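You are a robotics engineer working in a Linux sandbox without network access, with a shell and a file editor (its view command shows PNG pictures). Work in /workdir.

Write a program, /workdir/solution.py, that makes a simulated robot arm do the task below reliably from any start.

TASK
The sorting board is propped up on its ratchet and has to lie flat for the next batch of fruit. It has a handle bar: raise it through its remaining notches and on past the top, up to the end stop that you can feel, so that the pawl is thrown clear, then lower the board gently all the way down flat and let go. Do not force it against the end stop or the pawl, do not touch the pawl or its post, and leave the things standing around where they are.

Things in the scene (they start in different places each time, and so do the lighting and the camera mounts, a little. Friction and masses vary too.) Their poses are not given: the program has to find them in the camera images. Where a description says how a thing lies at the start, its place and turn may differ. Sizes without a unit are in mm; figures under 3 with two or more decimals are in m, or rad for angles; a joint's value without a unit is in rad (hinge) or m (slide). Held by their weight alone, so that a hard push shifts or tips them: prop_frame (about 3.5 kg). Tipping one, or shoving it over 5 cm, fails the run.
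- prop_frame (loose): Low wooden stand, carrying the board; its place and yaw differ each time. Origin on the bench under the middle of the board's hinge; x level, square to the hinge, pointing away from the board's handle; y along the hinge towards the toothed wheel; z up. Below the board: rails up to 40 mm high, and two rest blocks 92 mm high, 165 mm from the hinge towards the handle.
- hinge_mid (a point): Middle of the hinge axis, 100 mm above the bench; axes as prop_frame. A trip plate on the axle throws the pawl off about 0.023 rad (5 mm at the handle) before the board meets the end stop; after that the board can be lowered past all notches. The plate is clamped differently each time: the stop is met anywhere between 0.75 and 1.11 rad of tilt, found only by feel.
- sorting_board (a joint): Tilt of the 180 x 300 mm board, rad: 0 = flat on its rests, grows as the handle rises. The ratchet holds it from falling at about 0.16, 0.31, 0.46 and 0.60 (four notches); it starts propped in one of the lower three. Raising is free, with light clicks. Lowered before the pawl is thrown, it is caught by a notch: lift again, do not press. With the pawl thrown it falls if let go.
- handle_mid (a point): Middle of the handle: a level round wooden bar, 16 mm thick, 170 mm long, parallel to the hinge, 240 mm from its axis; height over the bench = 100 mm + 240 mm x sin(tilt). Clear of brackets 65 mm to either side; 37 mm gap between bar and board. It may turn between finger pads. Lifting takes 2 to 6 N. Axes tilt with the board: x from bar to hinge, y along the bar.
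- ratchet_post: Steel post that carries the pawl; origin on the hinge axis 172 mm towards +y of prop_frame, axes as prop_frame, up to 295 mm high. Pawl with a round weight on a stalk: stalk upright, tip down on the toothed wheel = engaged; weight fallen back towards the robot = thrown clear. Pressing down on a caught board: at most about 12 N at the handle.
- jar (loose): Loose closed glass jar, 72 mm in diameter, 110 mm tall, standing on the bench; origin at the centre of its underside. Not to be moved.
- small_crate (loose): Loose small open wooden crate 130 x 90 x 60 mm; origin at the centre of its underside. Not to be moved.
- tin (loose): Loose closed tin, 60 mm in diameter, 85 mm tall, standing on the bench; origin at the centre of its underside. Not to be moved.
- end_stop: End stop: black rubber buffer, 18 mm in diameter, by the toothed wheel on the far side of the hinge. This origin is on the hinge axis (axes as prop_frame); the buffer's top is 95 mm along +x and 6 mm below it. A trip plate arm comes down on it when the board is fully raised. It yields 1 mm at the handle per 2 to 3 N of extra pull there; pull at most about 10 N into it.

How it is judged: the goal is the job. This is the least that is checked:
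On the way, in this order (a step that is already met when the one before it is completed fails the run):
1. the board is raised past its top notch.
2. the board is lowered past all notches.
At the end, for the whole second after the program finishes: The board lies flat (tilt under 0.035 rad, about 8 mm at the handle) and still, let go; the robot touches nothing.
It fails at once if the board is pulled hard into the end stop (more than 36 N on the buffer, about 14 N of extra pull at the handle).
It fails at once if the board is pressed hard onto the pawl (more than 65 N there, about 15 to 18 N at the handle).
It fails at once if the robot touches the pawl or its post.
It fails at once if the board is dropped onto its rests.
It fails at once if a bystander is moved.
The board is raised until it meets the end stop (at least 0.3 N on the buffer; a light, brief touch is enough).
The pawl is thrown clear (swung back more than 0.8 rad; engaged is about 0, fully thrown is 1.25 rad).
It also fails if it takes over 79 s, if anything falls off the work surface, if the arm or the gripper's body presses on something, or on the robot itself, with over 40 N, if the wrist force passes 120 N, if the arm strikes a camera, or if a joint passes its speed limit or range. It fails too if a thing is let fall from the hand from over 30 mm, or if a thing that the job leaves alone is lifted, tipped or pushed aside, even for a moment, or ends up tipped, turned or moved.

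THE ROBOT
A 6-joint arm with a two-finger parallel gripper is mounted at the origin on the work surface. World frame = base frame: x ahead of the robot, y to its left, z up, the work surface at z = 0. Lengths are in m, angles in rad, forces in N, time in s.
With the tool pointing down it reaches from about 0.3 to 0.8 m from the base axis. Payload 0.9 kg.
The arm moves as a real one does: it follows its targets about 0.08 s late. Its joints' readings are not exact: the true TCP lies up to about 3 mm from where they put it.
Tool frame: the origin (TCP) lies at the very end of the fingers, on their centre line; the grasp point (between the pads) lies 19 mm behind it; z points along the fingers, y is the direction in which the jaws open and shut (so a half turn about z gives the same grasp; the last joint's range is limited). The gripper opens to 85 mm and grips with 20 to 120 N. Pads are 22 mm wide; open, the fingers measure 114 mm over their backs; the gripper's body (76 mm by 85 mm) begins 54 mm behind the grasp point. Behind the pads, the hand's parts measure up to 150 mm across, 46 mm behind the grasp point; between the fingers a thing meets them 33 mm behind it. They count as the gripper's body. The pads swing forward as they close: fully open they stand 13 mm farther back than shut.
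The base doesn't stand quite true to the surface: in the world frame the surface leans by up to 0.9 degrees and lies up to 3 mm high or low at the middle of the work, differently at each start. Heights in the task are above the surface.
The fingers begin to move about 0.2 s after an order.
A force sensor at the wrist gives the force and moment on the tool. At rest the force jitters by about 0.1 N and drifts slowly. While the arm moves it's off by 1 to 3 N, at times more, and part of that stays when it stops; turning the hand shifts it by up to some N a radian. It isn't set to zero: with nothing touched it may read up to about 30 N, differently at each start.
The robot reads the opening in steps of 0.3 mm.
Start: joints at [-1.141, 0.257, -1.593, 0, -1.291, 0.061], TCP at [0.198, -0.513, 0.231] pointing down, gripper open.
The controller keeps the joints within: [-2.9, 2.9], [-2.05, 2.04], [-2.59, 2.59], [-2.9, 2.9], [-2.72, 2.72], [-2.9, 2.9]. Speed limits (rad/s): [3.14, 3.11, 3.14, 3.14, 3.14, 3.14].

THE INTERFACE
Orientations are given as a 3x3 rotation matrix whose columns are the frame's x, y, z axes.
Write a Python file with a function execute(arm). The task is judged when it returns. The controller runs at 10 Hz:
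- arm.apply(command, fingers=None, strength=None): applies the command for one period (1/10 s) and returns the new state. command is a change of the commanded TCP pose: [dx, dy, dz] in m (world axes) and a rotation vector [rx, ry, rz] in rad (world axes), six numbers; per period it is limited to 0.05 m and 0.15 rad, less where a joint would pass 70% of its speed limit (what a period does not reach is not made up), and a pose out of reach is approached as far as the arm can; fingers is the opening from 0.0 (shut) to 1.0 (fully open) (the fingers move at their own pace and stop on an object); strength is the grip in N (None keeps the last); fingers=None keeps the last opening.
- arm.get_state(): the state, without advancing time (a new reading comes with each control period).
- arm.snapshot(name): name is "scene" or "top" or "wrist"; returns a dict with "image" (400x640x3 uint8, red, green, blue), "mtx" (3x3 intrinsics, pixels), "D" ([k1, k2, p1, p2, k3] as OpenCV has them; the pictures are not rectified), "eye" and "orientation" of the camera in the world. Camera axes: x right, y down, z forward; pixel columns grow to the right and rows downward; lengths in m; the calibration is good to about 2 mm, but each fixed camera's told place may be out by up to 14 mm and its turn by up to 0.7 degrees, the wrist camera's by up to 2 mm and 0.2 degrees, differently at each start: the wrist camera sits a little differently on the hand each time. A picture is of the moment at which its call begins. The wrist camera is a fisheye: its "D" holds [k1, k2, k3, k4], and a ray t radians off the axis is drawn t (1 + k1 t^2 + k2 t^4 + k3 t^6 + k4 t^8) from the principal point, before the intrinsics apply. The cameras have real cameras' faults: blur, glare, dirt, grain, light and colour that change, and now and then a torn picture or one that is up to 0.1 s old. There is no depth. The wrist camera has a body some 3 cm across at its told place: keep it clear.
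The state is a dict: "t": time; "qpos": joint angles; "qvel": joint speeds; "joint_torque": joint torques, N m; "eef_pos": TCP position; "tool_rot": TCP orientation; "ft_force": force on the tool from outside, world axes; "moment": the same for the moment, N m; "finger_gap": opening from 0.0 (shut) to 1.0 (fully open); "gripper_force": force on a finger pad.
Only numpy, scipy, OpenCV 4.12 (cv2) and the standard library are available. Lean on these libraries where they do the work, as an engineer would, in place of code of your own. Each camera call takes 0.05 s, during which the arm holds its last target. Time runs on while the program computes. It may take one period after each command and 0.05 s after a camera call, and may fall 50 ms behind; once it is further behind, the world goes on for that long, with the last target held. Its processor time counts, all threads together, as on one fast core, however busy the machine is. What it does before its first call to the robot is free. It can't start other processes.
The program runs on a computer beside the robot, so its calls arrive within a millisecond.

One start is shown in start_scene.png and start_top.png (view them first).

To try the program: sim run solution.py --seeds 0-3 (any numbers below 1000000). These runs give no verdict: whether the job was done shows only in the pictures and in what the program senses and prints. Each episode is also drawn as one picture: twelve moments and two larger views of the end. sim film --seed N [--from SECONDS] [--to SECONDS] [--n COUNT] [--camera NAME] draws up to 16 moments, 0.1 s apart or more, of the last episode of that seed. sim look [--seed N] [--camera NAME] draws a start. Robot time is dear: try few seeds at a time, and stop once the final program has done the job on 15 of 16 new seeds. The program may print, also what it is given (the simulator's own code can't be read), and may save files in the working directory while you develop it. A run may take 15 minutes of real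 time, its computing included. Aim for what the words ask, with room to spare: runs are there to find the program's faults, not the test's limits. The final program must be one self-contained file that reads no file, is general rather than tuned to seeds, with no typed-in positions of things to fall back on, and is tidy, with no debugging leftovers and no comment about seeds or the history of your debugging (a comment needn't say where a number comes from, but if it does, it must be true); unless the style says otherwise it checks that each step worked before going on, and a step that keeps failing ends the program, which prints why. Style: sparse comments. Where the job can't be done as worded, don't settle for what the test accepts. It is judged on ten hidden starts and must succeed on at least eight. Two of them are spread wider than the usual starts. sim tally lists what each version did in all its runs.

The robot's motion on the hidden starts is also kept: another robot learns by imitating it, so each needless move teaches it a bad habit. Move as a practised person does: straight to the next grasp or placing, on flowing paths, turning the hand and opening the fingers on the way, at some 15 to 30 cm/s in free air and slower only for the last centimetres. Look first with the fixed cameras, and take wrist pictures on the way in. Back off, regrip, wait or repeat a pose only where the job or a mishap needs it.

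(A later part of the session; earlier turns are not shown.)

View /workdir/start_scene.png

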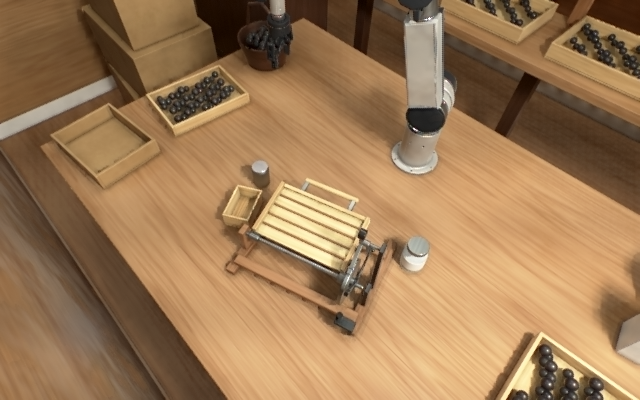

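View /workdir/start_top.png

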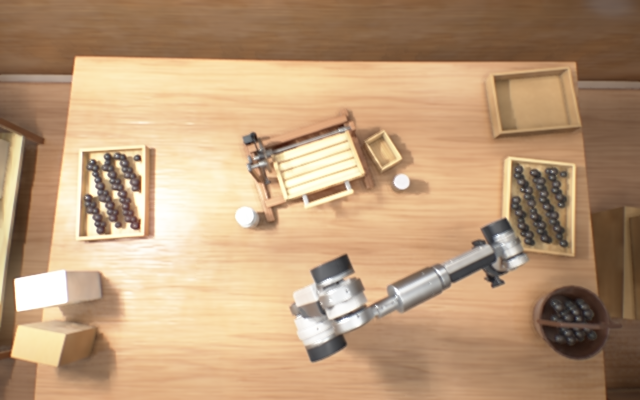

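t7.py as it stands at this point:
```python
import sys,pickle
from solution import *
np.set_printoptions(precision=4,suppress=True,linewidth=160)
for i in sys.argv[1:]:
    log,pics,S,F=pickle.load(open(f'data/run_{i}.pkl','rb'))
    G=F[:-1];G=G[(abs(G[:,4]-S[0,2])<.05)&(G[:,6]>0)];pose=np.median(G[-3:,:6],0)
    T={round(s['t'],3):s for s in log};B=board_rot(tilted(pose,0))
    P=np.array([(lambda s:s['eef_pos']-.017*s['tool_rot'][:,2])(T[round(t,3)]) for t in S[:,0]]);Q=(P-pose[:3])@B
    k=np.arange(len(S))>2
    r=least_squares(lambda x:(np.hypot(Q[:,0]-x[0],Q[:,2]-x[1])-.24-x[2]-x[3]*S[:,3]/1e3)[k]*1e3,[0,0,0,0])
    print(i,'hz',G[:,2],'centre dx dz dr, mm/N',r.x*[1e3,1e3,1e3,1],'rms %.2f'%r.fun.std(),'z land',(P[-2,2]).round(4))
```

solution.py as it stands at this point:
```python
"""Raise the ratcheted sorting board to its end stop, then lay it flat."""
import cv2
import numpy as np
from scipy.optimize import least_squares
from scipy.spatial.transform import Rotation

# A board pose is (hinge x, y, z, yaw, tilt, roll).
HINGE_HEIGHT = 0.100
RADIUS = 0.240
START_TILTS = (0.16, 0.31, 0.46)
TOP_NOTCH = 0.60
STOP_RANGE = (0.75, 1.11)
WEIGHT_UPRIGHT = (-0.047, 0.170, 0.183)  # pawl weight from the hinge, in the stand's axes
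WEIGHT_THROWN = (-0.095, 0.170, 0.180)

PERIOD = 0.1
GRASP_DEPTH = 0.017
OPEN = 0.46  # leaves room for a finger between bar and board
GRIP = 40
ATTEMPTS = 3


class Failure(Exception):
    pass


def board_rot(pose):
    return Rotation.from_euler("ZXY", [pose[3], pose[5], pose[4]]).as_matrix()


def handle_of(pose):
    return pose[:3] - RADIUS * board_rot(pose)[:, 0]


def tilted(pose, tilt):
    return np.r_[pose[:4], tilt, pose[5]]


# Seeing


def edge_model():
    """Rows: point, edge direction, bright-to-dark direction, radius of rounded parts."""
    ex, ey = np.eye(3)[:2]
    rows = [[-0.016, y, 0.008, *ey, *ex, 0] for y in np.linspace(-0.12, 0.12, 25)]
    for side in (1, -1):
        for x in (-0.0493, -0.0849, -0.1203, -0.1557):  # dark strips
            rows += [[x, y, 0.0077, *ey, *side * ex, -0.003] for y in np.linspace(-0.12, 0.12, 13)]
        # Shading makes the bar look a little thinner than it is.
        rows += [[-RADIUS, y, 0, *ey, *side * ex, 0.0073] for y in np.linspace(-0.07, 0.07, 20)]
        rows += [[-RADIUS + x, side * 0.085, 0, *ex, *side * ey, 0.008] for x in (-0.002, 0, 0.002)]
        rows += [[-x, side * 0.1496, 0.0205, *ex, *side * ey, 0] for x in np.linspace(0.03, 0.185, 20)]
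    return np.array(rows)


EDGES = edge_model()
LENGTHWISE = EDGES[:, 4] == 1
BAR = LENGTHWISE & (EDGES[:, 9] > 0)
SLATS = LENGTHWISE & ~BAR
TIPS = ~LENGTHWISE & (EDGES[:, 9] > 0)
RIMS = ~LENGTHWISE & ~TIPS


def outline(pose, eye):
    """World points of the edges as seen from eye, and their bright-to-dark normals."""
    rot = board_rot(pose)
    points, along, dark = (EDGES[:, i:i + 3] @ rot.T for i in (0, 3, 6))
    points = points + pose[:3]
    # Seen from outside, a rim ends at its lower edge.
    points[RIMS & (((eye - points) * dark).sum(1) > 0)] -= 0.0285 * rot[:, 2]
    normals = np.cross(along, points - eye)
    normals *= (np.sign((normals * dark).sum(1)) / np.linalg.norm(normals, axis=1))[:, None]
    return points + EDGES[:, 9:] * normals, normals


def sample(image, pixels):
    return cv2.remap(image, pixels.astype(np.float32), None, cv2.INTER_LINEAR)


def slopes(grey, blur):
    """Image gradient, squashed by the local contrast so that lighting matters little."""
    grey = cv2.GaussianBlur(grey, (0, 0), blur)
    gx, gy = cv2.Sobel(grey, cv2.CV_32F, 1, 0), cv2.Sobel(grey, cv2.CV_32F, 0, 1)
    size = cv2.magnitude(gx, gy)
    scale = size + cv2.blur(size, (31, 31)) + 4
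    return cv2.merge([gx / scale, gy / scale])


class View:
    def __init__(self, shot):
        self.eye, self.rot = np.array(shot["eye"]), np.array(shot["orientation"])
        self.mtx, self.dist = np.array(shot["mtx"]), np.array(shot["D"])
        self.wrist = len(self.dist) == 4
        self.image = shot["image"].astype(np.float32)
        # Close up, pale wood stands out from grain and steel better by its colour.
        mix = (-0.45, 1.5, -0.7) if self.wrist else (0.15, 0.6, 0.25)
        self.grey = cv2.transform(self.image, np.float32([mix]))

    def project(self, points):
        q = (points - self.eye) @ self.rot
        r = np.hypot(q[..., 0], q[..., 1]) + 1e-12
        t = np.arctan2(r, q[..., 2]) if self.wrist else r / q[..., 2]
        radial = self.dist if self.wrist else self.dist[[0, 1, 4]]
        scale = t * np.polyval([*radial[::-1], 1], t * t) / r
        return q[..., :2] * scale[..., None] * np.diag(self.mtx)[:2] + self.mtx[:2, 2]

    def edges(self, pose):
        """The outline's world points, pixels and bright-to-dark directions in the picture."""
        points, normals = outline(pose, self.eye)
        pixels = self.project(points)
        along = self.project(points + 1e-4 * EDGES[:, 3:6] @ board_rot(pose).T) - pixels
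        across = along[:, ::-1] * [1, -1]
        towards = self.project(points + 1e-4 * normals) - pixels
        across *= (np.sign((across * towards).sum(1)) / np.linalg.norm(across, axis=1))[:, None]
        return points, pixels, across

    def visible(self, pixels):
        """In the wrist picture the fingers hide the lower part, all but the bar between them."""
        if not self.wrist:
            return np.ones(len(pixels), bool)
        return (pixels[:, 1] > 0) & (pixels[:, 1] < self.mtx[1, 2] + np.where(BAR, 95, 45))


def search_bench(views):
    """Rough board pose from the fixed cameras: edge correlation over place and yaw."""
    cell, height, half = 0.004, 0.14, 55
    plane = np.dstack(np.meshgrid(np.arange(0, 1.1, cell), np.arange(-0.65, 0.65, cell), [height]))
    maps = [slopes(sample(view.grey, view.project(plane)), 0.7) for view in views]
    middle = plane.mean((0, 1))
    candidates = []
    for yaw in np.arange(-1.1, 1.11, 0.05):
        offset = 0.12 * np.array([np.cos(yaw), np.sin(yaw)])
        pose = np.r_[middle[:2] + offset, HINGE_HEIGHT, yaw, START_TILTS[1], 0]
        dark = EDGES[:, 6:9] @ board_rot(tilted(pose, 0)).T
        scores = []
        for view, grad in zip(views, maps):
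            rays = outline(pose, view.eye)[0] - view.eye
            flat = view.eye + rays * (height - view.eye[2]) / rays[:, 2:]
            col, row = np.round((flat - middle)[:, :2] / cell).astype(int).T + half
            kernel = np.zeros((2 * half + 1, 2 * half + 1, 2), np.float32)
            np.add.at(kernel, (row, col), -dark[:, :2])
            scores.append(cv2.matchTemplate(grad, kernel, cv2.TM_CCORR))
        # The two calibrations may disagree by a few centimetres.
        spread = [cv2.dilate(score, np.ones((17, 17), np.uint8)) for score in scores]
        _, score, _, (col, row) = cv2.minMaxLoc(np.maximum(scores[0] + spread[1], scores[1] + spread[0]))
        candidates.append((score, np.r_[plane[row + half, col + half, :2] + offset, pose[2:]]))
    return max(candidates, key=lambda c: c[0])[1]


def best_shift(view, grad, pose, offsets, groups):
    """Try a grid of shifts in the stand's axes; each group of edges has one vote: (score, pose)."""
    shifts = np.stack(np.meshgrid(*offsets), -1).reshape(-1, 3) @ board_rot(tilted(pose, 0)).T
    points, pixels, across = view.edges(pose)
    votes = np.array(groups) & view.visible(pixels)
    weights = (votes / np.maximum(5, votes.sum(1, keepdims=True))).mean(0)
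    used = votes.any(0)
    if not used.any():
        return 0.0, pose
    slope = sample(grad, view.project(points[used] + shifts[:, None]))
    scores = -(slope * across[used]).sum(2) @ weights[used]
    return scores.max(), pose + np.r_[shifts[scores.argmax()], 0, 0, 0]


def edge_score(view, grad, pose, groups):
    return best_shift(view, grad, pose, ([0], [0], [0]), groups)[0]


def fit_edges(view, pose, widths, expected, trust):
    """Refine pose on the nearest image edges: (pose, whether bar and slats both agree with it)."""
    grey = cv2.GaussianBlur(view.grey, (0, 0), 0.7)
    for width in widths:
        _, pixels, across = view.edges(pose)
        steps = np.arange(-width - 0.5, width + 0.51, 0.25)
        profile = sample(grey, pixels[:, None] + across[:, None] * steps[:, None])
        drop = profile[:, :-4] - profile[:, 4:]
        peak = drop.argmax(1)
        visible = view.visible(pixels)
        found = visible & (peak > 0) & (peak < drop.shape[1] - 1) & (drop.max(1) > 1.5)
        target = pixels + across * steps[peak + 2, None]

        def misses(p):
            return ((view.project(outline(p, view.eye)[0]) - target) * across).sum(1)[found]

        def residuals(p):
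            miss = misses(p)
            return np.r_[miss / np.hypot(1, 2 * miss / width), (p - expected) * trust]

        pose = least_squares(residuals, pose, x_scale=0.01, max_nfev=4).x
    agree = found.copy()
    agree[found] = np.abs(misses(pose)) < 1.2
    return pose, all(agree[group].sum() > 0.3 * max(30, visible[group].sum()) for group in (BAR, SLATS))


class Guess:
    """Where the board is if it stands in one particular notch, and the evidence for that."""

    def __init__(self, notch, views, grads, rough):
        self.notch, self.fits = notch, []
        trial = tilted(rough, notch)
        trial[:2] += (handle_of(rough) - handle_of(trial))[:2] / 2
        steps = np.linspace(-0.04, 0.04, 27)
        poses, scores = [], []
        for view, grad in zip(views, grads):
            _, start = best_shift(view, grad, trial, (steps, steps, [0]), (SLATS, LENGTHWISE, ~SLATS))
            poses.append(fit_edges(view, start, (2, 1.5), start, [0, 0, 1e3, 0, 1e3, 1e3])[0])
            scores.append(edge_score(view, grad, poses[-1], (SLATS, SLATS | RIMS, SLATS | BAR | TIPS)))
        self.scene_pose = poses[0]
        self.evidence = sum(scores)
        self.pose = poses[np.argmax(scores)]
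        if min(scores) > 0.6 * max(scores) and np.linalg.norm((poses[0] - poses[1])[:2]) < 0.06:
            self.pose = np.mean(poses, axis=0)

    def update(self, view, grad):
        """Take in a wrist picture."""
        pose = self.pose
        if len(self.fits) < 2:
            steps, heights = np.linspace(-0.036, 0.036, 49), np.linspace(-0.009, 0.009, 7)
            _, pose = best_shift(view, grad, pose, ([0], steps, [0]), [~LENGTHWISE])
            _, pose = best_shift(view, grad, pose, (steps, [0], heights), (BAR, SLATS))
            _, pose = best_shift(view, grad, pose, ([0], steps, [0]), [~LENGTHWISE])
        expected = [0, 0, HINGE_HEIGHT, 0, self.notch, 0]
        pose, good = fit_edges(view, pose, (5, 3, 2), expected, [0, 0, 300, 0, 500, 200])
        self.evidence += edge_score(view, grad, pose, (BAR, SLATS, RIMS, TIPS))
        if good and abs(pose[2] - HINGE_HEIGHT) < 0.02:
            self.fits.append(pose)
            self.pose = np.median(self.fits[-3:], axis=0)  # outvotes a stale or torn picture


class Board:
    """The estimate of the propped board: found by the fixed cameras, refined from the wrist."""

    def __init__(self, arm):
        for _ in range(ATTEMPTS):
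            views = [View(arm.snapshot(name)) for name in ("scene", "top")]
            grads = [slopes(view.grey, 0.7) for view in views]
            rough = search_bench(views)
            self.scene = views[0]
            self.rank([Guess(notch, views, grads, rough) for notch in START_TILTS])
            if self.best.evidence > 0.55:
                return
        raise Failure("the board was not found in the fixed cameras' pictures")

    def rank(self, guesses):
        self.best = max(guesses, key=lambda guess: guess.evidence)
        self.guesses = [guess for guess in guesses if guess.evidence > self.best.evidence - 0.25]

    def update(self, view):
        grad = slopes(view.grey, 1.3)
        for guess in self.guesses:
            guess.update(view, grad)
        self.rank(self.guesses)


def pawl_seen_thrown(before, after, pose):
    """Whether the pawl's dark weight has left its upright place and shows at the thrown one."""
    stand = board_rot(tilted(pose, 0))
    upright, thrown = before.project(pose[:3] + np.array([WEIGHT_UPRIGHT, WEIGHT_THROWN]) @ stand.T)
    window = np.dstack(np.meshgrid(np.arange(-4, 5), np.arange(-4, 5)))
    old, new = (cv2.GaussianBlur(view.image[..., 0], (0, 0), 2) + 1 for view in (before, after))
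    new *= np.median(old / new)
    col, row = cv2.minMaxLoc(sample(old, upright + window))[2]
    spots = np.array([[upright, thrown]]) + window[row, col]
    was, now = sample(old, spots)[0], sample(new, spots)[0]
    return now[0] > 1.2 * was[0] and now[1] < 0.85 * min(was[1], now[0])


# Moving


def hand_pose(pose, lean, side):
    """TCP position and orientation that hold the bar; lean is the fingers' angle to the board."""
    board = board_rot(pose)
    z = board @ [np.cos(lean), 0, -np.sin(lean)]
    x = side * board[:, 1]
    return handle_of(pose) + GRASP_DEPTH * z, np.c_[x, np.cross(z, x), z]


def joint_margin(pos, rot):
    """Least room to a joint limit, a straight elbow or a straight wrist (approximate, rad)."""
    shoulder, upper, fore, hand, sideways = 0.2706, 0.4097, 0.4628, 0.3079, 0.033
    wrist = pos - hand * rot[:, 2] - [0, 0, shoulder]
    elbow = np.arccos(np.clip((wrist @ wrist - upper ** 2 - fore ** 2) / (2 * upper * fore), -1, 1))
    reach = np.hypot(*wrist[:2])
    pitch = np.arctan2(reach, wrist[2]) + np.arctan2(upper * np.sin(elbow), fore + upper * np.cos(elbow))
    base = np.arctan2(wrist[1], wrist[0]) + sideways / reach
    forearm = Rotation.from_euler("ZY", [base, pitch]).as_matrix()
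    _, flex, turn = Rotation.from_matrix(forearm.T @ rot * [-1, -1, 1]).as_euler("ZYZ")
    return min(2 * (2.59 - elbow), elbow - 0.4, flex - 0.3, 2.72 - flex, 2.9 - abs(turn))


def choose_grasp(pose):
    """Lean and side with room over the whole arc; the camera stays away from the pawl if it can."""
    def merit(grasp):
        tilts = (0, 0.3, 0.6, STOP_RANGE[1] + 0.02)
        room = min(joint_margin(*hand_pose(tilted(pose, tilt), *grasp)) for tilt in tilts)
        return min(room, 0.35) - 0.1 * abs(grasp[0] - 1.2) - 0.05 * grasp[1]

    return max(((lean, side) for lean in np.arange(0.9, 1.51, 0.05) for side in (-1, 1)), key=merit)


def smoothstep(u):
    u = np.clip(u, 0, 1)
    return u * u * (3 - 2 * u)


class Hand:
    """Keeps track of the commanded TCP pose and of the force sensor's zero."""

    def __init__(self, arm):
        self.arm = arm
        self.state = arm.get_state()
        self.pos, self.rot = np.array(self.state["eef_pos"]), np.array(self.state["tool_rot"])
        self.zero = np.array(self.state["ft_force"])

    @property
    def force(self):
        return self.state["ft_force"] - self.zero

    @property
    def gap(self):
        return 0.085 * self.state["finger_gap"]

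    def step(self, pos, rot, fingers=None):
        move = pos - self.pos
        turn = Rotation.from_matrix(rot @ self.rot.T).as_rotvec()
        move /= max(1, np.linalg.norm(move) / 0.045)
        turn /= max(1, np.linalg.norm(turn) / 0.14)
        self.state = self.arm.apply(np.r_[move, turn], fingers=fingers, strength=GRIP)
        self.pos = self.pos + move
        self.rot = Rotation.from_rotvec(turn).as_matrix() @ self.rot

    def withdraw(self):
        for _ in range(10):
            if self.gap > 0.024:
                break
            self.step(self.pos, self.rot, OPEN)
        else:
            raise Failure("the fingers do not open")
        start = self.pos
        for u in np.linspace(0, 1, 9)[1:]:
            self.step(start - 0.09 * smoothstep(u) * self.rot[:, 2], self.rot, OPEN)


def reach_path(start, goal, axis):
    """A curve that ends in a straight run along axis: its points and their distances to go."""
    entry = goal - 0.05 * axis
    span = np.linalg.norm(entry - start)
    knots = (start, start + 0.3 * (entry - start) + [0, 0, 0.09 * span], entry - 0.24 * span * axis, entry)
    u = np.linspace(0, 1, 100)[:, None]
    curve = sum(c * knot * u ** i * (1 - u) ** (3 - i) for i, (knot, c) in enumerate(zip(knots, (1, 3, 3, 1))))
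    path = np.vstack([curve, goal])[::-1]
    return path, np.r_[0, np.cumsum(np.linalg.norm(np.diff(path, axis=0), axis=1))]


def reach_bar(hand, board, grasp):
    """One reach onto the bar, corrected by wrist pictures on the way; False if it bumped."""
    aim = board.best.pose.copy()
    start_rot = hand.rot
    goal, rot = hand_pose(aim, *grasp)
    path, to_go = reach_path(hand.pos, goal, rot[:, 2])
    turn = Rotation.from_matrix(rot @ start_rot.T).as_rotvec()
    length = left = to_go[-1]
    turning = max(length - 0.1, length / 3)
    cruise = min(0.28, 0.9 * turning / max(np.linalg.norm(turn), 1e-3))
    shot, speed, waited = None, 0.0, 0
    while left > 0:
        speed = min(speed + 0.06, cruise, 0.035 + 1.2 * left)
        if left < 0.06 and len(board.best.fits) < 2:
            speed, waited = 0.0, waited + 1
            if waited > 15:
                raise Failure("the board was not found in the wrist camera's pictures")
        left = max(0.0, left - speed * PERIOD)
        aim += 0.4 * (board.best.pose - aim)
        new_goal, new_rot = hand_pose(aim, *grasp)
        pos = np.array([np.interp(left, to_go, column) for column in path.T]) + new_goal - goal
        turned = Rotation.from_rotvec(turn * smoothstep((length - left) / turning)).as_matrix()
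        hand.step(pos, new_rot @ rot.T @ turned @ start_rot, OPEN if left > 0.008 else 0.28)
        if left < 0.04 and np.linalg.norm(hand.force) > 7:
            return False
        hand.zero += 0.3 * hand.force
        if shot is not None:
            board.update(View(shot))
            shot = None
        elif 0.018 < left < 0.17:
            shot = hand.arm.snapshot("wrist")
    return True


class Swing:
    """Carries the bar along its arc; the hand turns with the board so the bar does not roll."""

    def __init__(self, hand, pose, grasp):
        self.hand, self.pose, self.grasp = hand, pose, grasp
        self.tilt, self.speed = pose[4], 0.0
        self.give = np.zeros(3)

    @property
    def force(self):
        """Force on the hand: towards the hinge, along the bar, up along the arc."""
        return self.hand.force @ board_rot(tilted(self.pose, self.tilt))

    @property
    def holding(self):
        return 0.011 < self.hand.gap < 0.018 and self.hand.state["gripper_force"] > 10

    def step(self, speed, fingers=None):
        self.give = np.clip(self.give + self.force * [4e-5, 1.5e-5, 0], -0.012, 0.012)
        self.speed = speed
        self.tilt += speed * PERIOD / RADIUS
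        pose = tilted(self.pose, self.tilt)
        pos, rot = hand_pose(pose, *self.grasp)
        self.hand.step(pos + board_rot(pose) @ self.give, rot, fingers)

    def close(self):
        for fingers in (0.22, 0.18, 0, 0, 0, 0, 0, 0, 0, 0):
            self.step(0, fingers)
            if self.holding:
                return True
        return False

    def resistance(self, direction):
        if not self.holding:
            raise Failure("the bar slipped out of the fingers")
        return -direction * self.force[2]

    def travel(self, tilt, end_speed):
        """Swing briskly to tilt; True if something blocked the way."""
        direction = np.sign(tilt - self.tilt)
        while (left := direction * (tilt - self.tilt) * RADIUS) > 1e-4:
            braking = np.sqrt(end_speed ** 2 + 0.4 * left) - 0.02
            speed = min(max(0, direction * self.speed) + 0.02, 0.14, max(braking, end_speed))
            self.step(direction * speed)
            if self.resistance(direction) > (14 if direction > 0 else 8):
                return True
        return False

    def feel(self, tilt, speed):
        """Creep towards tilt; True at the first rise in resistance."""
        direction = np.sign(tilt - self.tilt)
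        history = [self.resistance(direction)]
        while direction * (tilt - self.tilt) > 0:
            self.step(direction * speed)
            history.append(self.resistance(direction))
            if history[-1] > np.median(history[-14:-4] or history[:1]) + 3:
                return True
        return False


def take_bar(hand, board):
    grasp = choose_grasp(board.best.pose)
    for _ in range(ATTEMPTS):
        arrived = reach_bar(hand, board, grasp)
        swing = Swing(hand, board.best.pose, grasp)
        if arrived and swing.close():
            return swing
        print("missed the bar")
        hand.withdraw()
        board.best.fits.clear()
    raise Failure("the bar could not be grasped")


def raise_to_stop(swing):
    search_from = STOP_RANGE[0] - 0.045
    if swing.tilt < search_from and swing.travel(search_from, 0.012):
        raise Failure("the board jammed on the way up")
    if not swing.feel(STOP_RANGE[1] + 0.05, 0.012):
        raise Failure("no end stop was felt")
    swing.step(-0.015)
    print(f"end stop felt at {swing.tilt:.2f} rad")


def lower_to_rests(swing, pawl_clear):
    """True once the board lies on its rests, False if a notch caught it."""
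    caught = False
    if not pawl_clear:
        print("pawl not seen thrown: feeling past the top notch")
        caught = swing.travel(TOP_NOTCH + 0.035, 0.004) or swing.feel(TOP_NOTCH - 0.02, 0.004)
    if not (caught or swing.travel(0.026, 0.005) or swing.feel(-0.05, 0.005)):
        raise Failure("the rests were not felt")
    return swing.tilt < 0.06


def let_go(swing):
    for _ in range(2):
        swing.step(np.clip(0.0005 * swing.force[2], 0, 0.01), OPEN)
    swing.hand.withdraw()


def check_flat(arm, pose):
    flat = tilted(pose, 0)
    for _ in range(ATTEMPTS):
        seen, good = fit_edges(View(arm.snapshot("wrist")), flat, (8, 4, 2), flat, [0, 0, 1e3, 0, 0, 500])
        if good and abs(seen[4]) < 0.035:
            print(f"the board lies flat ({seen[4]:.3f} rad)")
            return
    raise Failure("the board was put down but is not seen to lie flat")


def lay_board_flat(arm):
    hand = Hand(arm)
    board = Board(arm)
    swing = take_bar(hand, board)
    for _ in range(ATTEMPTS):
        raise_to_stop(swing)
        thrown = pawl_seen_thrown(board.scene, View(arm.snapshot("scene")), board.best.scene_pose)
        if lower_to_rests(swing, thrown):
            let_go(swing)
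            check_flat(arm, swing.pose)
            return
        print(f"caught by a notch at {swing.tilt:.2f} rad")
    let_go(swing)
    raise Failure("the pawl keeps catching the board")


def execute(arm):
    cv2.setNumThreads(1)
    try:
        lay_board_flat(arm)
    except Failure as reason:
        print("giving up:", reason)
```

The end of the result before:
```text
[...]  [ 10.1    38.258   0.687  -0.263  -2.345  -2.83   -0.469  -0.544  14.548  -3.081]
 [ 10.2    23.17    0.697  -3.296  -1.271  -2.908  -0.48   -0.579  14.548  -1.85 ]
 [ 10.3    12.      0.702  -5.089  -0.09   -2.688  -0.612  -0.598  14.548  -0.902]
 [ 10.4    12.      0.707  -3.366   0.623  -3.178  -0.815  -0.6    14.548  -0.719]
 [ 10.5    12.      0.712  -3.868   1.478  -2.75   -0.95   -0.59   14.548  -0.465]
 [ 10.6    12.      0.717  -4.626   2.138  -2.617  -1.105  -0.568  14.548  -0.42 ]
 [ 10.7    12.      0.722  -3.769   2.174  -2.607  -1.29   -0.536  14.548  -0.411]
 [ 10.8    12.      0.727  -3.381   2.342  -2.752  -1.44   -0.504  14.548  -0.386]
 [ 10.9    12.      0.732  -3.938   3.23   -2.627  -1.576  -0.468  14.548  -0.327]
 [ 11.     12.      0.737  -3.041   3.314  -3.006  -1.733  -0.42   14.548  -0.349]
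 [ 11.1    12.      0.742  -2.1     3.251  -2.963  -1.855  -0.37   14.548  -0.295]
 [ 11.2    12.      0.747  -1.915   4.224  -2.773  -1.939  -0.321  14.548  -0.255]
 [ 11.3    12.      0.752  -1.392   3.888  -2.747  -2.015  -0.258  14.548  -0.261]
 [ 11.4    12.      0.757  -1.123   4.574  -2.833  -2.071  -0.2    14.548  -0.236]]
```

```bash
cd /workdir; cat > t9.py <<'E'
import sys,pickle
src=open('solution.py').read().replace("    return now[0] >","    global dbg;dbg=(spots[0],was,now)\n    return now[0] >");exec(src)
np.set_printoptions(precision=1,suppress=True,linewidth=160)
L=[]
for i in sys.argv[1:]:
    log,pics=pickle.load(open(f'data/run_{i}.pkl','rb'))[:2]
    class A:
        def snapshot(s,n): return [p for p in pics if p['name']==n][0]
    b=Board(A());Sc=[p for p in pics if p['name']=='scene'];p=tilted(b.best.scene_pose,0)
    mv=[]
    for pt in ([.095,.2,-.02],[.02,-.19,-.03],[0,.23,-.03]):
        u=b.scene.project(p[:3]+board_rot(p)@pt).astype(int);g0,g1=b.scene.grey,View(Sc[-1]).grey
        r=cv2.matchTemplate(g1[u[1]-14:u[1]+15,u[0]-14:u[0]+15],g0[u[1]-9:u[1]+10,u[0]-9:u[0]+10],cv2.TM_CCOEFF_NORMED);r=cv2.resize(r,None,fx=10,fy=10,interpolation=cv2.INTER_CUBIC);mv.append((np.array(cv2.minMaxLoc(r)[3])-54.5)*.3)
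    for s in Sc[1:-1]:
        ok=pawl_seen_thrown(b.scene,View(s),b.best.scene_pose);print(i,ok,dbg[1],dbg[2],'stand mm',np.array(mv).ravel())
        c=dbg[0].mean(0).astype(int)-25
        for q in (Sc[0],s):
            im=cv2.resize(q['image'][c[1]:c[1]+50,c[0]:c[0]+50,::-1],None,fx=4,fy=4,interpolation=cv2.INTER_CUBIC)
            for u in dbg[0]: cv2.circle(im,((u-c+.5)*4).astype(int).tolist(),3,(0,255,0) if ok else (255,0,0),-1)
            L.append(im)
L+=[L[0]*0]*(-len(L)%8)
cv2.imwrite('z1.png',np.vstack([np.hstack(L[i:i+8]) for i in range(0,len(L),8)]))
E
python3 t9.py 4 5 6 7 8 9 10 11 12
```

View /workdir/z1.png

View /workdir/pics/film_44_30.png

```text
4 True [ 89.5 230.3] [213.6 122.2] stand mm [ 0.8 -0.4  1.3  0.8  0.8 -0.8]
5 True [ 75.2 227.3] [206.3 108. ] stand mm [-0.1  0.1  0.1  0.1  0.1  0.4]
6 True [122.3 226.5] [195.5 146.5] stand mm [-0.1  2.5 -0.4  1.6  0.1  2.2]
7 True [124.6 243.1] [185.2 114.7] stand mm [-0.4  0.1 -0.4  0.1 -0.1  0.4]
8 True [ 95.8 213.5] [156.   94.9] stand mm [-0.1 -0.4  1.1  0.8  0.1  0.1]
9 True [ 95.8 253.8] [210.6 123.3] stand mm [ 1.1 -0.8  1.3  0.4  0.8 -0.1]
10 True [122.2 244.4] [244.2 115.2] stand mm [-0.4 -0.8  0.1  0.4  0.1 -0.1]
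11 False [183.9 244.4] [144.2 219.5] stand mm [-0.8 -0.8 -0.8  0.8 -0.8 -0.1]
11 False [183.9 244.4] [197.1 151.4] stand mm [-0.8 -0.8 -0.8  0.8 -0.8 -0.1]
12 True [116.4 215.9] [208.2 151.6] stand mm [-0.4 -0.8  0.4 -0.1 -0.1  0.8]
```

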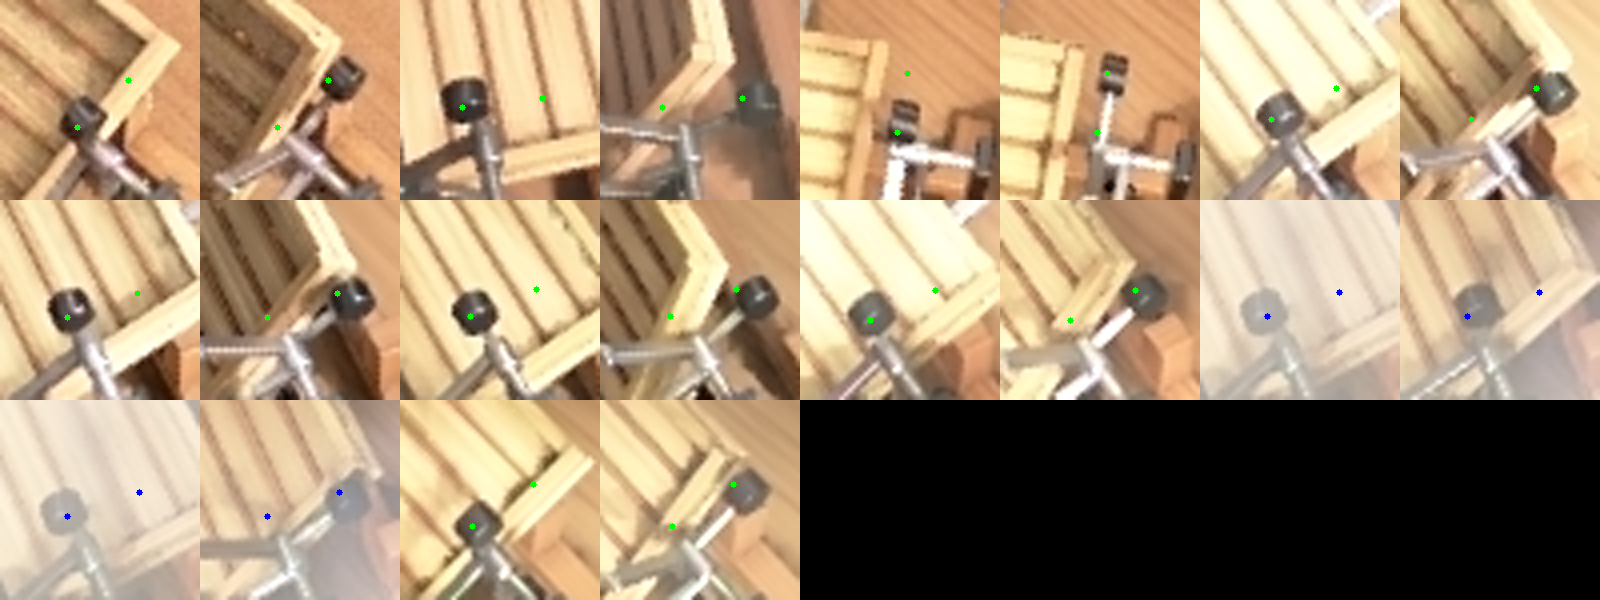

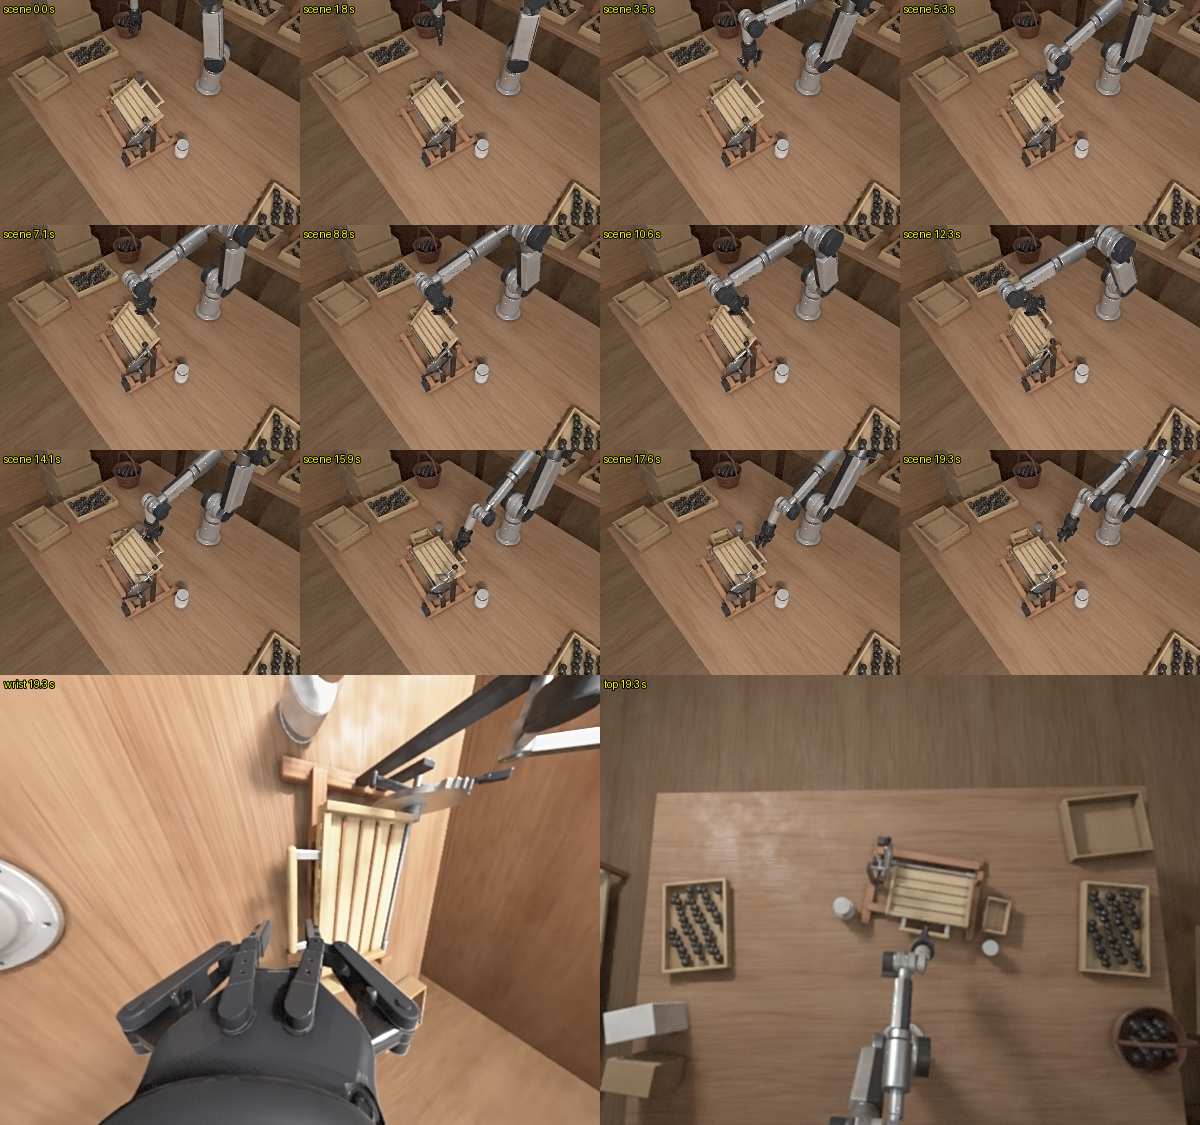

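```bash
cd /workdir; python3 - <<'E'
s=open('solution.py').read()
def rep(a,b):
    global s
    assert s.count(a)==1,a
    s=s.replace(a,b)
rep("(-0.095, 0.170, 0.180)","(-0.102, 0.170, 0.173)")
rep('''    old, new = (cv2.GaussianBlur(view.image[..., 0], (0, 0), 2) + 1 for view in (before, after))
    new *= np.median(old / new)
''','''    old, new = (cv2.GaussianBlur(view.image[..., 0], (0, 0), 2) for view in (before, after))
''')
rep('''    spots = np.array([[upright, thrown]]) + window[row, col]
    was, now = sample(old, spots)[0], sample(new, spots)[0]
    return now[0] > 1.2 * was[0] and now[1] < 0.85 * min(was[1], now[0])
''','''    at_upright, at_thrown = sample(new, np.array([[upright, thrown]]) + window[row, col])[0]
    return at_thrown < 0.82 * at_upright
''')
rep('''Whether the pawl's dark weight has left its upright place and shows at the thrown one.''','''Whether the pawl's dark weight, found upright before, now shows at its thrown place.''')
rep("swing.travel(TOP_NOTCH + 0.035, 0.004) or swing.feel(TOP_NOTCH - 0.02, 0.004)","swing.travel(TOP_NOTCH + 0.035, 0.01) or swing.feel(TOP_NOTCH - 0.03, 0.01)")
rep("[4e-5, 1.5e-5, 0]","[5e-5, 1.5e-5, 0]")
open('solution.py','w').write(s)
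E
sed -i 's/.replace("    return now.*;exec/.replace("    return at_thrown","    global dbg;dbg=(np.array([upright,thrown])+window[row,col],at_upright,at_thrown)\\n    return at_thrown");exec/' t9.py; python3 t9.py 4 5 6 7 8 9 10 11 12 | cut -c1-40
cat > t10.py <<'E'
import sys,pickle
import solution as so
from solution import *
np.set_printoptions(precision=2,suppress=True,linewidth=160)
def rank(self,g): self.guesses=g;self.best=max(g,key=lambda g:g.evidence)
Board.rank=rank;es=so.edge_score;R=[]
def f(v,g,p,gr):
    if v.wrist: R.append([es(v,g,p,[x]) for x in (BAR,SLATS,RIMS,TIPS)]+[p[2]*10])
    return es(v,g,p,gr)
so.edge_score=f
for i in sys.argv[1:]:
    log,pics,S,F=pickle.load(open(f'data/run_{i}.pkl','rb'));k=np.abs(np.array(START_TILTS)-S[-1 if 0 else 0,2]).argmin()
    class A:
        def snapshot(s,n): return [p for p in pics if p['name']==n][0]
    b=Board(A());e=np.array([g.evidence for g in b.guesses]);R.clear()
    for w in [p for p in pics if p['name']=='wrist'][:5]: b.update(View(w))
    M=np.array(R).reshape(-1,3,5).mean(0);e2=np.array([g.evidence for g in b.guesses])-e;o=[j for j in np.argsort(-e2) if j!=k][0]
    print(i,k,o,'fixed margin %.2f'%(e[k]-np.delete(e,k).max()),'wrist %.2f'%((e2[k]-e2[o])/5),(M[k]-M[o])[:4],'hz',M[[k,o],4]*100)
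E
python3 t10.py 4 5 6 7 8 9 10 11 12
```

```text
4 True 210.98816 104.58023 stand mm [ 0.
5 True 199.11113 94.60194 stand mm [-0.1
6 True 195.0208 145.19713 stand mm [-0.1
7 True 184.92574 110.956245 stand mm [-0
8 True 142.6067 84.56407 stand mm [-0.1 
9 True 209.98737 101.28061 stand mm [ 1.
10 True 236.72679 103.754265 stand mm [-
11 False 155.23213 243.21364 stand mm [-
11 True 213.24246 153.94936 stand mm [-0
12 True 202.80464 135.61215 stand mm [-0
4 2 0 fixed margin 0.22 wrist 0.06 [-0.06  0.27  0.24 -0.21] hz [ 97.97 108.18]
5 0 1 fixed margin 0.10 wrist 0.18 [0.33 0.15 0.04 0.19] hz [ 98.48 104.91]
6 1 2 fixed margin 0.30 wrist 0.32 [0.3  0.43 0.37 0.18] hz [88.72 95.07]
7 1 2 fixed margin 0.06 wrist 0.02 [ 0.12  0.33  0.18 -0.57] hz [ 93.91 103.19]
8 2 1 fixed margin 0.36 wrist 0.04 [ 0.    0.24  0.03 -0.12] hz [ 94.73 101.21]
9 1 0 fixed margin 0.35 wrist 0.15 [0.07 0.29 0.17 0.08] hz [96.1  96.23]
10 2 1 fixed margin 0.48 wrist 0.23 [-0.01  0.31  0.36  0.26] hz [94.95 95.92]
11 1 0 fixed margin 0.20 wrist 0.18 [0.   0.34 0.22 0.15] hz [96.99 95.28]
12 2 1 fixed margin 0.30 wrist 0.14 [-0.07  0.32  0.11  0.19] hz [98.62 92.48]
```

```bash
cd /workdir; sed -i 's/edge_score(view, grad, pose, (BAR, SLATS, RIMS, TIPS))/edge_score(view, grad, pose, (SLATS, LENGTHWISE, RIMS))/' solution.py; sed -n 125,400p solution.py; sim run solution.py --seeds 100-105
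```

```text
    """Rough board pose from the fixed cameras: edge correlation over place and yaw."""
    cell, height, half = 0.004, 0.14, 55
    plane = np.dstack(np.meshgrid(np.arange(0, 1.1, cell), np.arange(-0.65, 0.65, cell), [height]))
    maps = [slopes(sample(view.grey, view.project(plane)), 0.7) for view in views]
    middle = plane.mean((0, 1))
    candidates = []
    for yaw in np.arange(-1.1, 1.11, 0.05):
        offset = 0.12 * np.array([np.cos(yaw), np.sin(yaw)])
        pose = np.r_[middle[:2] + offset, HINGE_HEIGHT, yaw, START_TILTS[1], 0]
        dark = EDGES[:, 6:9] @ board_rot(tilted(pose, 0)).T
        scores = []
        for view, grad in zip(views, maps):
            rays = outline(pose, view.eye)[0] - view.eye
            flat = view.eye + rays * (height - view.eye[2]) / rays[:, 2:]
            col, row = np.round((flat - middle)[:, :2] / cell).astype(int).T + half
            kernel = np.zeros((2 * half + 1, 2 * half + 1, 2), np.float32)
            np.add.at(kernel, (row, col), -dark[:, :2])
            scores.append(cv2.matchTemplate(grad, kernel, cv2.TM_CCORR))
        # The two calibrations may disagree by a few centimetres.
        spread = [cv2.dilate(score, np.ones((17, 17), np.uint8)) for score in scores]
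        _, score, _, (col, row) = cv2.minMaxLoc(np.maximum(scores[0] + spread[1], scores[1] + spread[0]))
        candidates.append((score, np.r_[plane[row + half, col + half, :2] + offset, pose[2:]]))
    return max(candidates, key=lambda c: c[0])[1]


def best_shift(view, grad, pose, offsets, groups):
    """Try a grid of shifts in the stand's axes; each group of edges has one vote: (score, pose)."""
    shifts = np.stack(np.meshgrid(*offsets), -1).reshape(-1, 3) @ board_rot(tilted(pose, 0)).T
    points, pixels, across = view.edges(pose)
    votes = np.array(groups) & view.visible(pixels)
    weights = (votes / np.maximum(5, votes.sum(1, keepdims=True))).mean(0)
    used = votes.any(0)
    if not used.any():
        return 0.0, pose
    slope = sample(grad, view.project(points[used] + shifts[:, None]))
    scores = -(slope * across[used]).sum(2) @ weights[used]
    return scores.max(), pose + np.r_[shifts[scores.argmax()], 0, 0, 0]


def edge_score(view, grad, pose, groups):
    return best_shift(view, grad, pose, ([0], [0], [0]), groups)[0]


def fit_edges(view, pose, widths, expected, trust):
    """Refine pose on the nearest image edges: (pose, whether bar and slats both agree with it)."""
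    grey = cv2.GaussianBlur(view.grey, (0, 0), 0.7)
    for width in widths:
        _, pixels, across = view.edges(pose)
        steps = np.arange(-width - 0.5, width + 0.51, 0.25)
        profile = sample(grey, pixels[:, None] + across[:, None] * steps[:, None])
        drop = profile[:, :-4] - profile[:, 4:]
        peak = drop.argmax(1)
        visible = view.visible(pixels)
        found = visible & (peak > 0) & (peak < drop.shape[1] - 1) & (drop.max(1) > 1.5)
        target = pixels + across * steps[peak + 2, None]

        def misses(p):
            return ((view.project(outline(p, view.eye)[0]) - target) * across).sum(1)[found]

        def residuals(p):
            miss = misses(p)
            return np.r_[miss / np.hypot(1, 2 * miss / width), (p - expected) * trust]

        pose = least_squares(residuals, pose, x_scale=0.01, max_nfev=4).x
    agree = found.copy()
    agree[found] = np.abs(misses(pose)) < 1.2
    return pose, all(agree[group].sum() > 0.3 * max(30, visible[group].sum()) for group in (BAR, SLATS))


class Guess:
    """Where the board is if it stands in one particular notch, and the evidence for that."""

    def __init__(self, notch, views, grads, rough):
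        self.notch, self.fits = notch, []
        trial = tilted(rough, notch)
        trial[:2] += (handle_of(rough) - handle_of(trial))[:2] / 2
        steps = np.linspace(-0.04, 0.04, 27)
        poses, scores = [], []
        for view, grad in zip(views, grads):
            _, start = best_shift(view, grad, trial, (steps, steps, [0]), (SLATS, LENGTHWISE, ~SLATS))
            poses.append(fit_edges(view, start, (2, 1.5), start, [0, 0, 1e3, 0, 1e3, 1e3])[0])
            scores.append(edge_score(view, grad, poses[-1], (SLATS, SLATS | RIMS, SLATS | BAR | TIPS)))
        self.scene_pose = poses[0]
        self.evidence = sum(scores)
        self.pose = poses[np.argmax(scores)]
        if min(scores) > 0.6 * max(scores) and np.linalg.norm((poses[0] - poses[1])[:2]) < 0.06:
            self.pose = np.mean(poses, axis=0)

    def update(self, view, grad):
        """Take in a wrist picture."""
        pose = self.pose
        if len(self.fits) < 2:
            steps, heights = np.linspace(-0.036, 0.036, 49), np.linspace(-0.009, 0.009, 7)
            _, pose = best_shift(view, grad, pose, ([0], steps, [0]), [~LENGTHWISE])
            _, pose = best_shift(view, grad, pose, (steps, [0], heights), (BAR, SLATS))
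            _, pose = best_shift(view, grad, pose, ([0], steps, [0]), [~LENGTHWISE])
        expected = [0, 0, HINGE_HEIGHT, 0, self.notch, 0]
        pose, good = fit_edges(view, pose, (5, 3, 2), expected, [0, 0, 300, 0, 500, 200])
        self.evidence += edge_score(view, grad, pose, (SLATS, LENGTHWISE, RIMS))
        if good and abs(pose[2] - HINGE_HEIGHT) < 0.02:
            self.fits.append(pose)
            self.pose = np.median(self.fits[-3:], axis=0)  # outvotes a stale or torn picture


class Board:
    """The estimate of the propped board: found by the fixed cameras, refined from the wrist."""

    def __init__(self, arm):
        for _ in range(ATTEMPTS):
            views = [View(arm.snapshot(name)) for name in ("scene", "top")]
            grads = [slopes(view.grey, 0.7) for view in views]
            rough = search_bench(views)
            self.scene = views[0]
            self.rank([Guess(notch, views, grads, rough) for notch in START_TILTS])
            if self.best.evidence > 0.55:
                return
        raise Failure("the board was not found in the fixed cameras' pictures")

    def rank(self, guesses):
        self.best = max(guesses, key=lambda guess: guess.evidence)
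        self.guesses = [guess for guess in guesses if guess.evidence > self.best.evidence - 0.25]

    def update(self, view):
        grad = slopes(view.grey, 1.3)
        for guess in self.guesses:
            guess.update(view, grad)
        self.rank(self.guesses)


def pawl_seen_thrown(before, after, pose):
    """Whether the pawl's dark weight, found upright before, now shows at its thrown place."""
    stand = board_rot(tilted(pose, 0))
    upright, thrown = before.project(pose[:3] + np.array([WEIGHT_UPRIGHT, WEIGHT_THROWN]) @ stand.T)
    window = np.dstack(np.meshgrid(np.arange(-4, 5), np.arange(-4, 5)))
    old, new = (cv2.GaussianBlur(view.image[..., 0], (0, 0), 2) for view in (before, after))
    col, row = cv2.minMaxLoc(sample(old, upright + window))[2]
    at_upright, at_thrown = sample(new, np.array([[upright, thrown]]) + window[row, col])[0]
    return at_thrown < 0.82 * at_upright


# Moving


def hand_pose(pose, lean, side):
    """TCP position and orientation that hold the bar; lean is the fingers' angle to the board."""
    board = board_rot(pose)
    z = board @ [np.cos(lean), 0, -np.sin(lean)]
    x = side * board[:, 1]
    return handle_of(pose) + GRASP_DEPTH * z, np.c_[x, np.cross(z, x), z]


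def joint_margin(pos, rot):
    """Least room to a joint limit, a straight elbow or a straight wrist (approximate, rad)."""
    shoulder, upper, fore, hand, sideways = 0.2706, 0.4097, 0.4628, 0.3079, 0.033
    wrist = pos - hand * rot[:, 2] - [0, 0, shoulder]
    elbow = np.arccos(np.clip((wrist @ wrist - upper ** 2 - fore ** 2) / (2 * upper * fore), -1, 1))
    reach = np.hypot(*wrist[:2])
    pitch = np.arctan2(reach, wrist[2]) + np.arctan2(upper * np.sin(elbow), fore + upper * np.cos(elbow))
    base = np.arctan2(wrist[1], wrist[0]) + sideways / reach
    forearm = Rotation.from_euler("ZY", [base, pitch]).as_matrix()
    _, flex, turn = Rotation.from_matrix(forearm.T @ rot * [-1, -1, 1]).as_euler("ZYZ")
    return min(2 * (2.59 - elbow), elbow - 0.4, flex - 0.3, 2.72 - flex, 2.9 - abs(turn))


def choose_grasp(pose):
    """Lean and side with room over the whole arc; the camera stays away from the pawl if it can."""
    def merit(grasp):
        tilts = (0, 0.3, 0.6, STOP_RANGE[1] + 0.02)
        room = min(joint_margin(*hand_pose(tilted(pose, tilt), *grasp)) for tilt in tilts)
        return min(room, 0.35) - 0.1 * abs(grasp[0] - 1.2) - 0.05 * grasp[1]

    return max(((lean, side) for lean in np.arange(0.9, 1.51, 0.05) for side in (-1, 1)), key=merit)


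def smoothstep(u):
    u = np.clip(u, 0, 1)
    return u * u * (3 - 2 * u)


class Hand:
    """Keeps track of the commanded TCP pose and of the force sensor's zero."""

    def __init__(self, arm):
        self.arm = arm
        self.state = arm.get_state()
        self.pos, self.rot = np.array(self.state["eef_pos"]), np.array(self.state["tool_rot"])
        self.zero = np.array(self.state["ft_force"])

    @property
    def force(self):
        return self.state["ft_force"] - self.zero

    @property
    def gap(self):
        return 0.085 * self.state["finger_gap"]

    def step(self, pos, rot, fingers=None):
        move = pos - self.pos
        turn = Rotation.from_matrix(rot @ self.rot.T).as_rotvec()
        move /= max(1, np.linalg.norm(move) / 0.045)
        turn /= max(1, np.linalg.norm(turn) / 0.14)
        self.state = self.arm.apply(np.r_[move, turn], fingers=fingers, strength=GRIP)
        self.pos = self.pos + move
        self.rot = Rotation.from_rotvec(turn).as_matrix() @ self.rot

    def withdraw(self):
        for _ in range(10):
            if self.gap > 0.024:
                break
            self.step(self.pos, self.rot, OPEN)
        else:
            raise Failure("the fingers do not open")
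        start = self.pos
        for u in np.linspace(0, 1, 9)[1:]:
            self.step(start - 0.09 * smoothstep(u) * self.rot[:, 2], self.rot, OPEN)


def reach_path(start, goal, axis):
    """A curve that ends in a straight run along axis: its points and their distances to go."""
    entry = goal - 0.05 * axis
    span = np.linalg.norm(entry - start)
    knots = (start, start + 0.3 * (entry - start) + [0, 0, 0.09 * span], entry - 0.24 * span * axis, entry)
    u = np.linspace(0, 1, 100)[:, None]
    curve = sum(c * knot * u ** i * (1 - u) ** (3 - i) for i, (knot, c) in enumerate(zip(knots, (1, 3, 3, 1))))
    path = np.vstack([curve, goal])[::-1]
    return path, np.r_[0, np.cumsum(np.linalg.norm(np.diff(path, axis=0), axis=1))]


def reach_bar(hand, board, grasp):
    """One reach onto the bar, corrected by wrist pictures on the way; False if it bumped."""
    aim = board.best.pose.copy()
    start_rot = hand.rot
    goal, rot = hand_pose(aim, *grasp)
    path, to_go = reach_path(hand.pos, goal, rot[:, 2])
    turn = Rotation.from_matrix(rot @ start_rot.T).as_rotvec()
    length = left = to_go[-1]
    turning = max(length - 0.1, length / 3)
    cruise = min(0.28, 0.9 * turning / max(np.linalg.norm(turn), 1e-3))
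    shot, speed, waited = None, 0.0, 0
    while left > 0:
        speed = min(speed + 0.06, cruise, 0.035 + 1.2 * left)
        if left < 0.06 and len(board.best.fits) < 2:
            speed, waited = 0.0, waited + 1
            if waited > 15:
                raise Failure("the board was not found in the wrist camera's pictures")
        left = max(0.0, left - speed * PERIOD)
        aim += 0.4 * (board.best.pose - aim)
        new_goal, new_rot = hand_pose(aim, *grasp)
        pos = np.array([np.interp(left, to_go, column) for column in path.T]) + new_goal - goal
        turned = Rotation.from_rotvec(turn * smoothstep((length - left) / turning)).as_matrix()
        hand.step(pos, new_rot @ rot.T @ turned @ start_rot, OPEN if left > 0.008 else 0.28)
        if left < 0.04 and np.linalg.norm(hand.force) > 7:
            return False
        hand.zero += 0.3 * hand.force
        if shot is not None:
            board.update(View(shot))
            shot = None
        elif 0.018 < left < 0.17:
            shot = hand.arm.snapshot("wrist")
    return True


class Swing:
    """Carries the bar along its arc; the hand turns with the board so the bar does not roll."""

    def __init__(self, hand, pose, grasp):
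        self.hand, self.pose, self.grasp = hand, pose, grasp
        self.tilt, self.speed = pose[4], 0.0
        self.give = np.zeros(3)

    @property
    def force(self):
        """Force on the hand: towards the hinge, along the bar, up along the arc."""
        return self.hand.force @ board_rot(tilted(self.pose, self.tilt))

    @property
seed 100: ran (15.5 s, 0.7 s of it while the program computed)
  peaks (forces smoothed over 0.04 s; joint_speed as a share of its limit): {'wrist_N': 13.83, 'joint_speed': 0.31}
  printed:
    end stop felt at 0.85 rad
    the board lies flat (0.029 rad)
seed 101: ran (15.03 s, 0.63 s of it while the program computed)
  peaks (forces smoothed over 0.04 s; joint_speed as a share of its limit): {'wrist_N': 14.37, 'joint_speed': 0.28}
  printed:
    end stop felt at 0.81 rad
    the board lies flat (-0.005 rad)
seed 102: ran (14.42 s, 0.62 s of it while the program computed)
  peaks (forces smoothed over 0.04 s; joint_speed as a share of its limit): {'wrist_N': 12.69, 'joint_speed': 0.3}
  printed:
    end stop felt at 0.80 rad
    the board lies flat (0.006 rad)
seed 103: ran (18.1 s, 0.7 s of it while the program computed)
  peaks (forces smoothed over 0.04 s; joint_speed as a share of its limit): {'wrist_N': 9.74, 'joint_speed': 0.25}
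  printed:
    end stop felt at 1.01 rad
    the board lies flat (0.002 rad)
seed 104: ran (15.86 s, 0.66 s of it while the program computed)
  peaks (forces smoothed over 0.04 s; joint_speed as a share of its limit): {'wrist_N': 19.74, 'joint_speed': 0.3}
  printed:
    end stop felt at 0.86 rad
    the board lies flat (0.022 rad)
seed 105: ran (14.91 s, 0.61 s of it while the program computed)
  peaks (forces smoothed over 0.04 s; joint_speed as a share of its limit): {'wrist_N': 12.24, 'joint_speed': 0.35}
  printed:
    end stop felt at 0.82 rad
    the board lies flat (0.024 rad)
seed 100 drawn, picture: /workdir/pics/film_52_100.png
seed 101 drawn, picture: /workdir/pics/film_52_101.png
seed 102 drawn, picture: /workdir/pics/film_52_102.png
seed 103 drawn, picture: /workdir/pics/film_52_103.png
seed 104 drawn, picture: /workdir/pics/film_52_104.png
seed 105 drawn, picture: /workdir/pics/film_52_105.png
6 run
```

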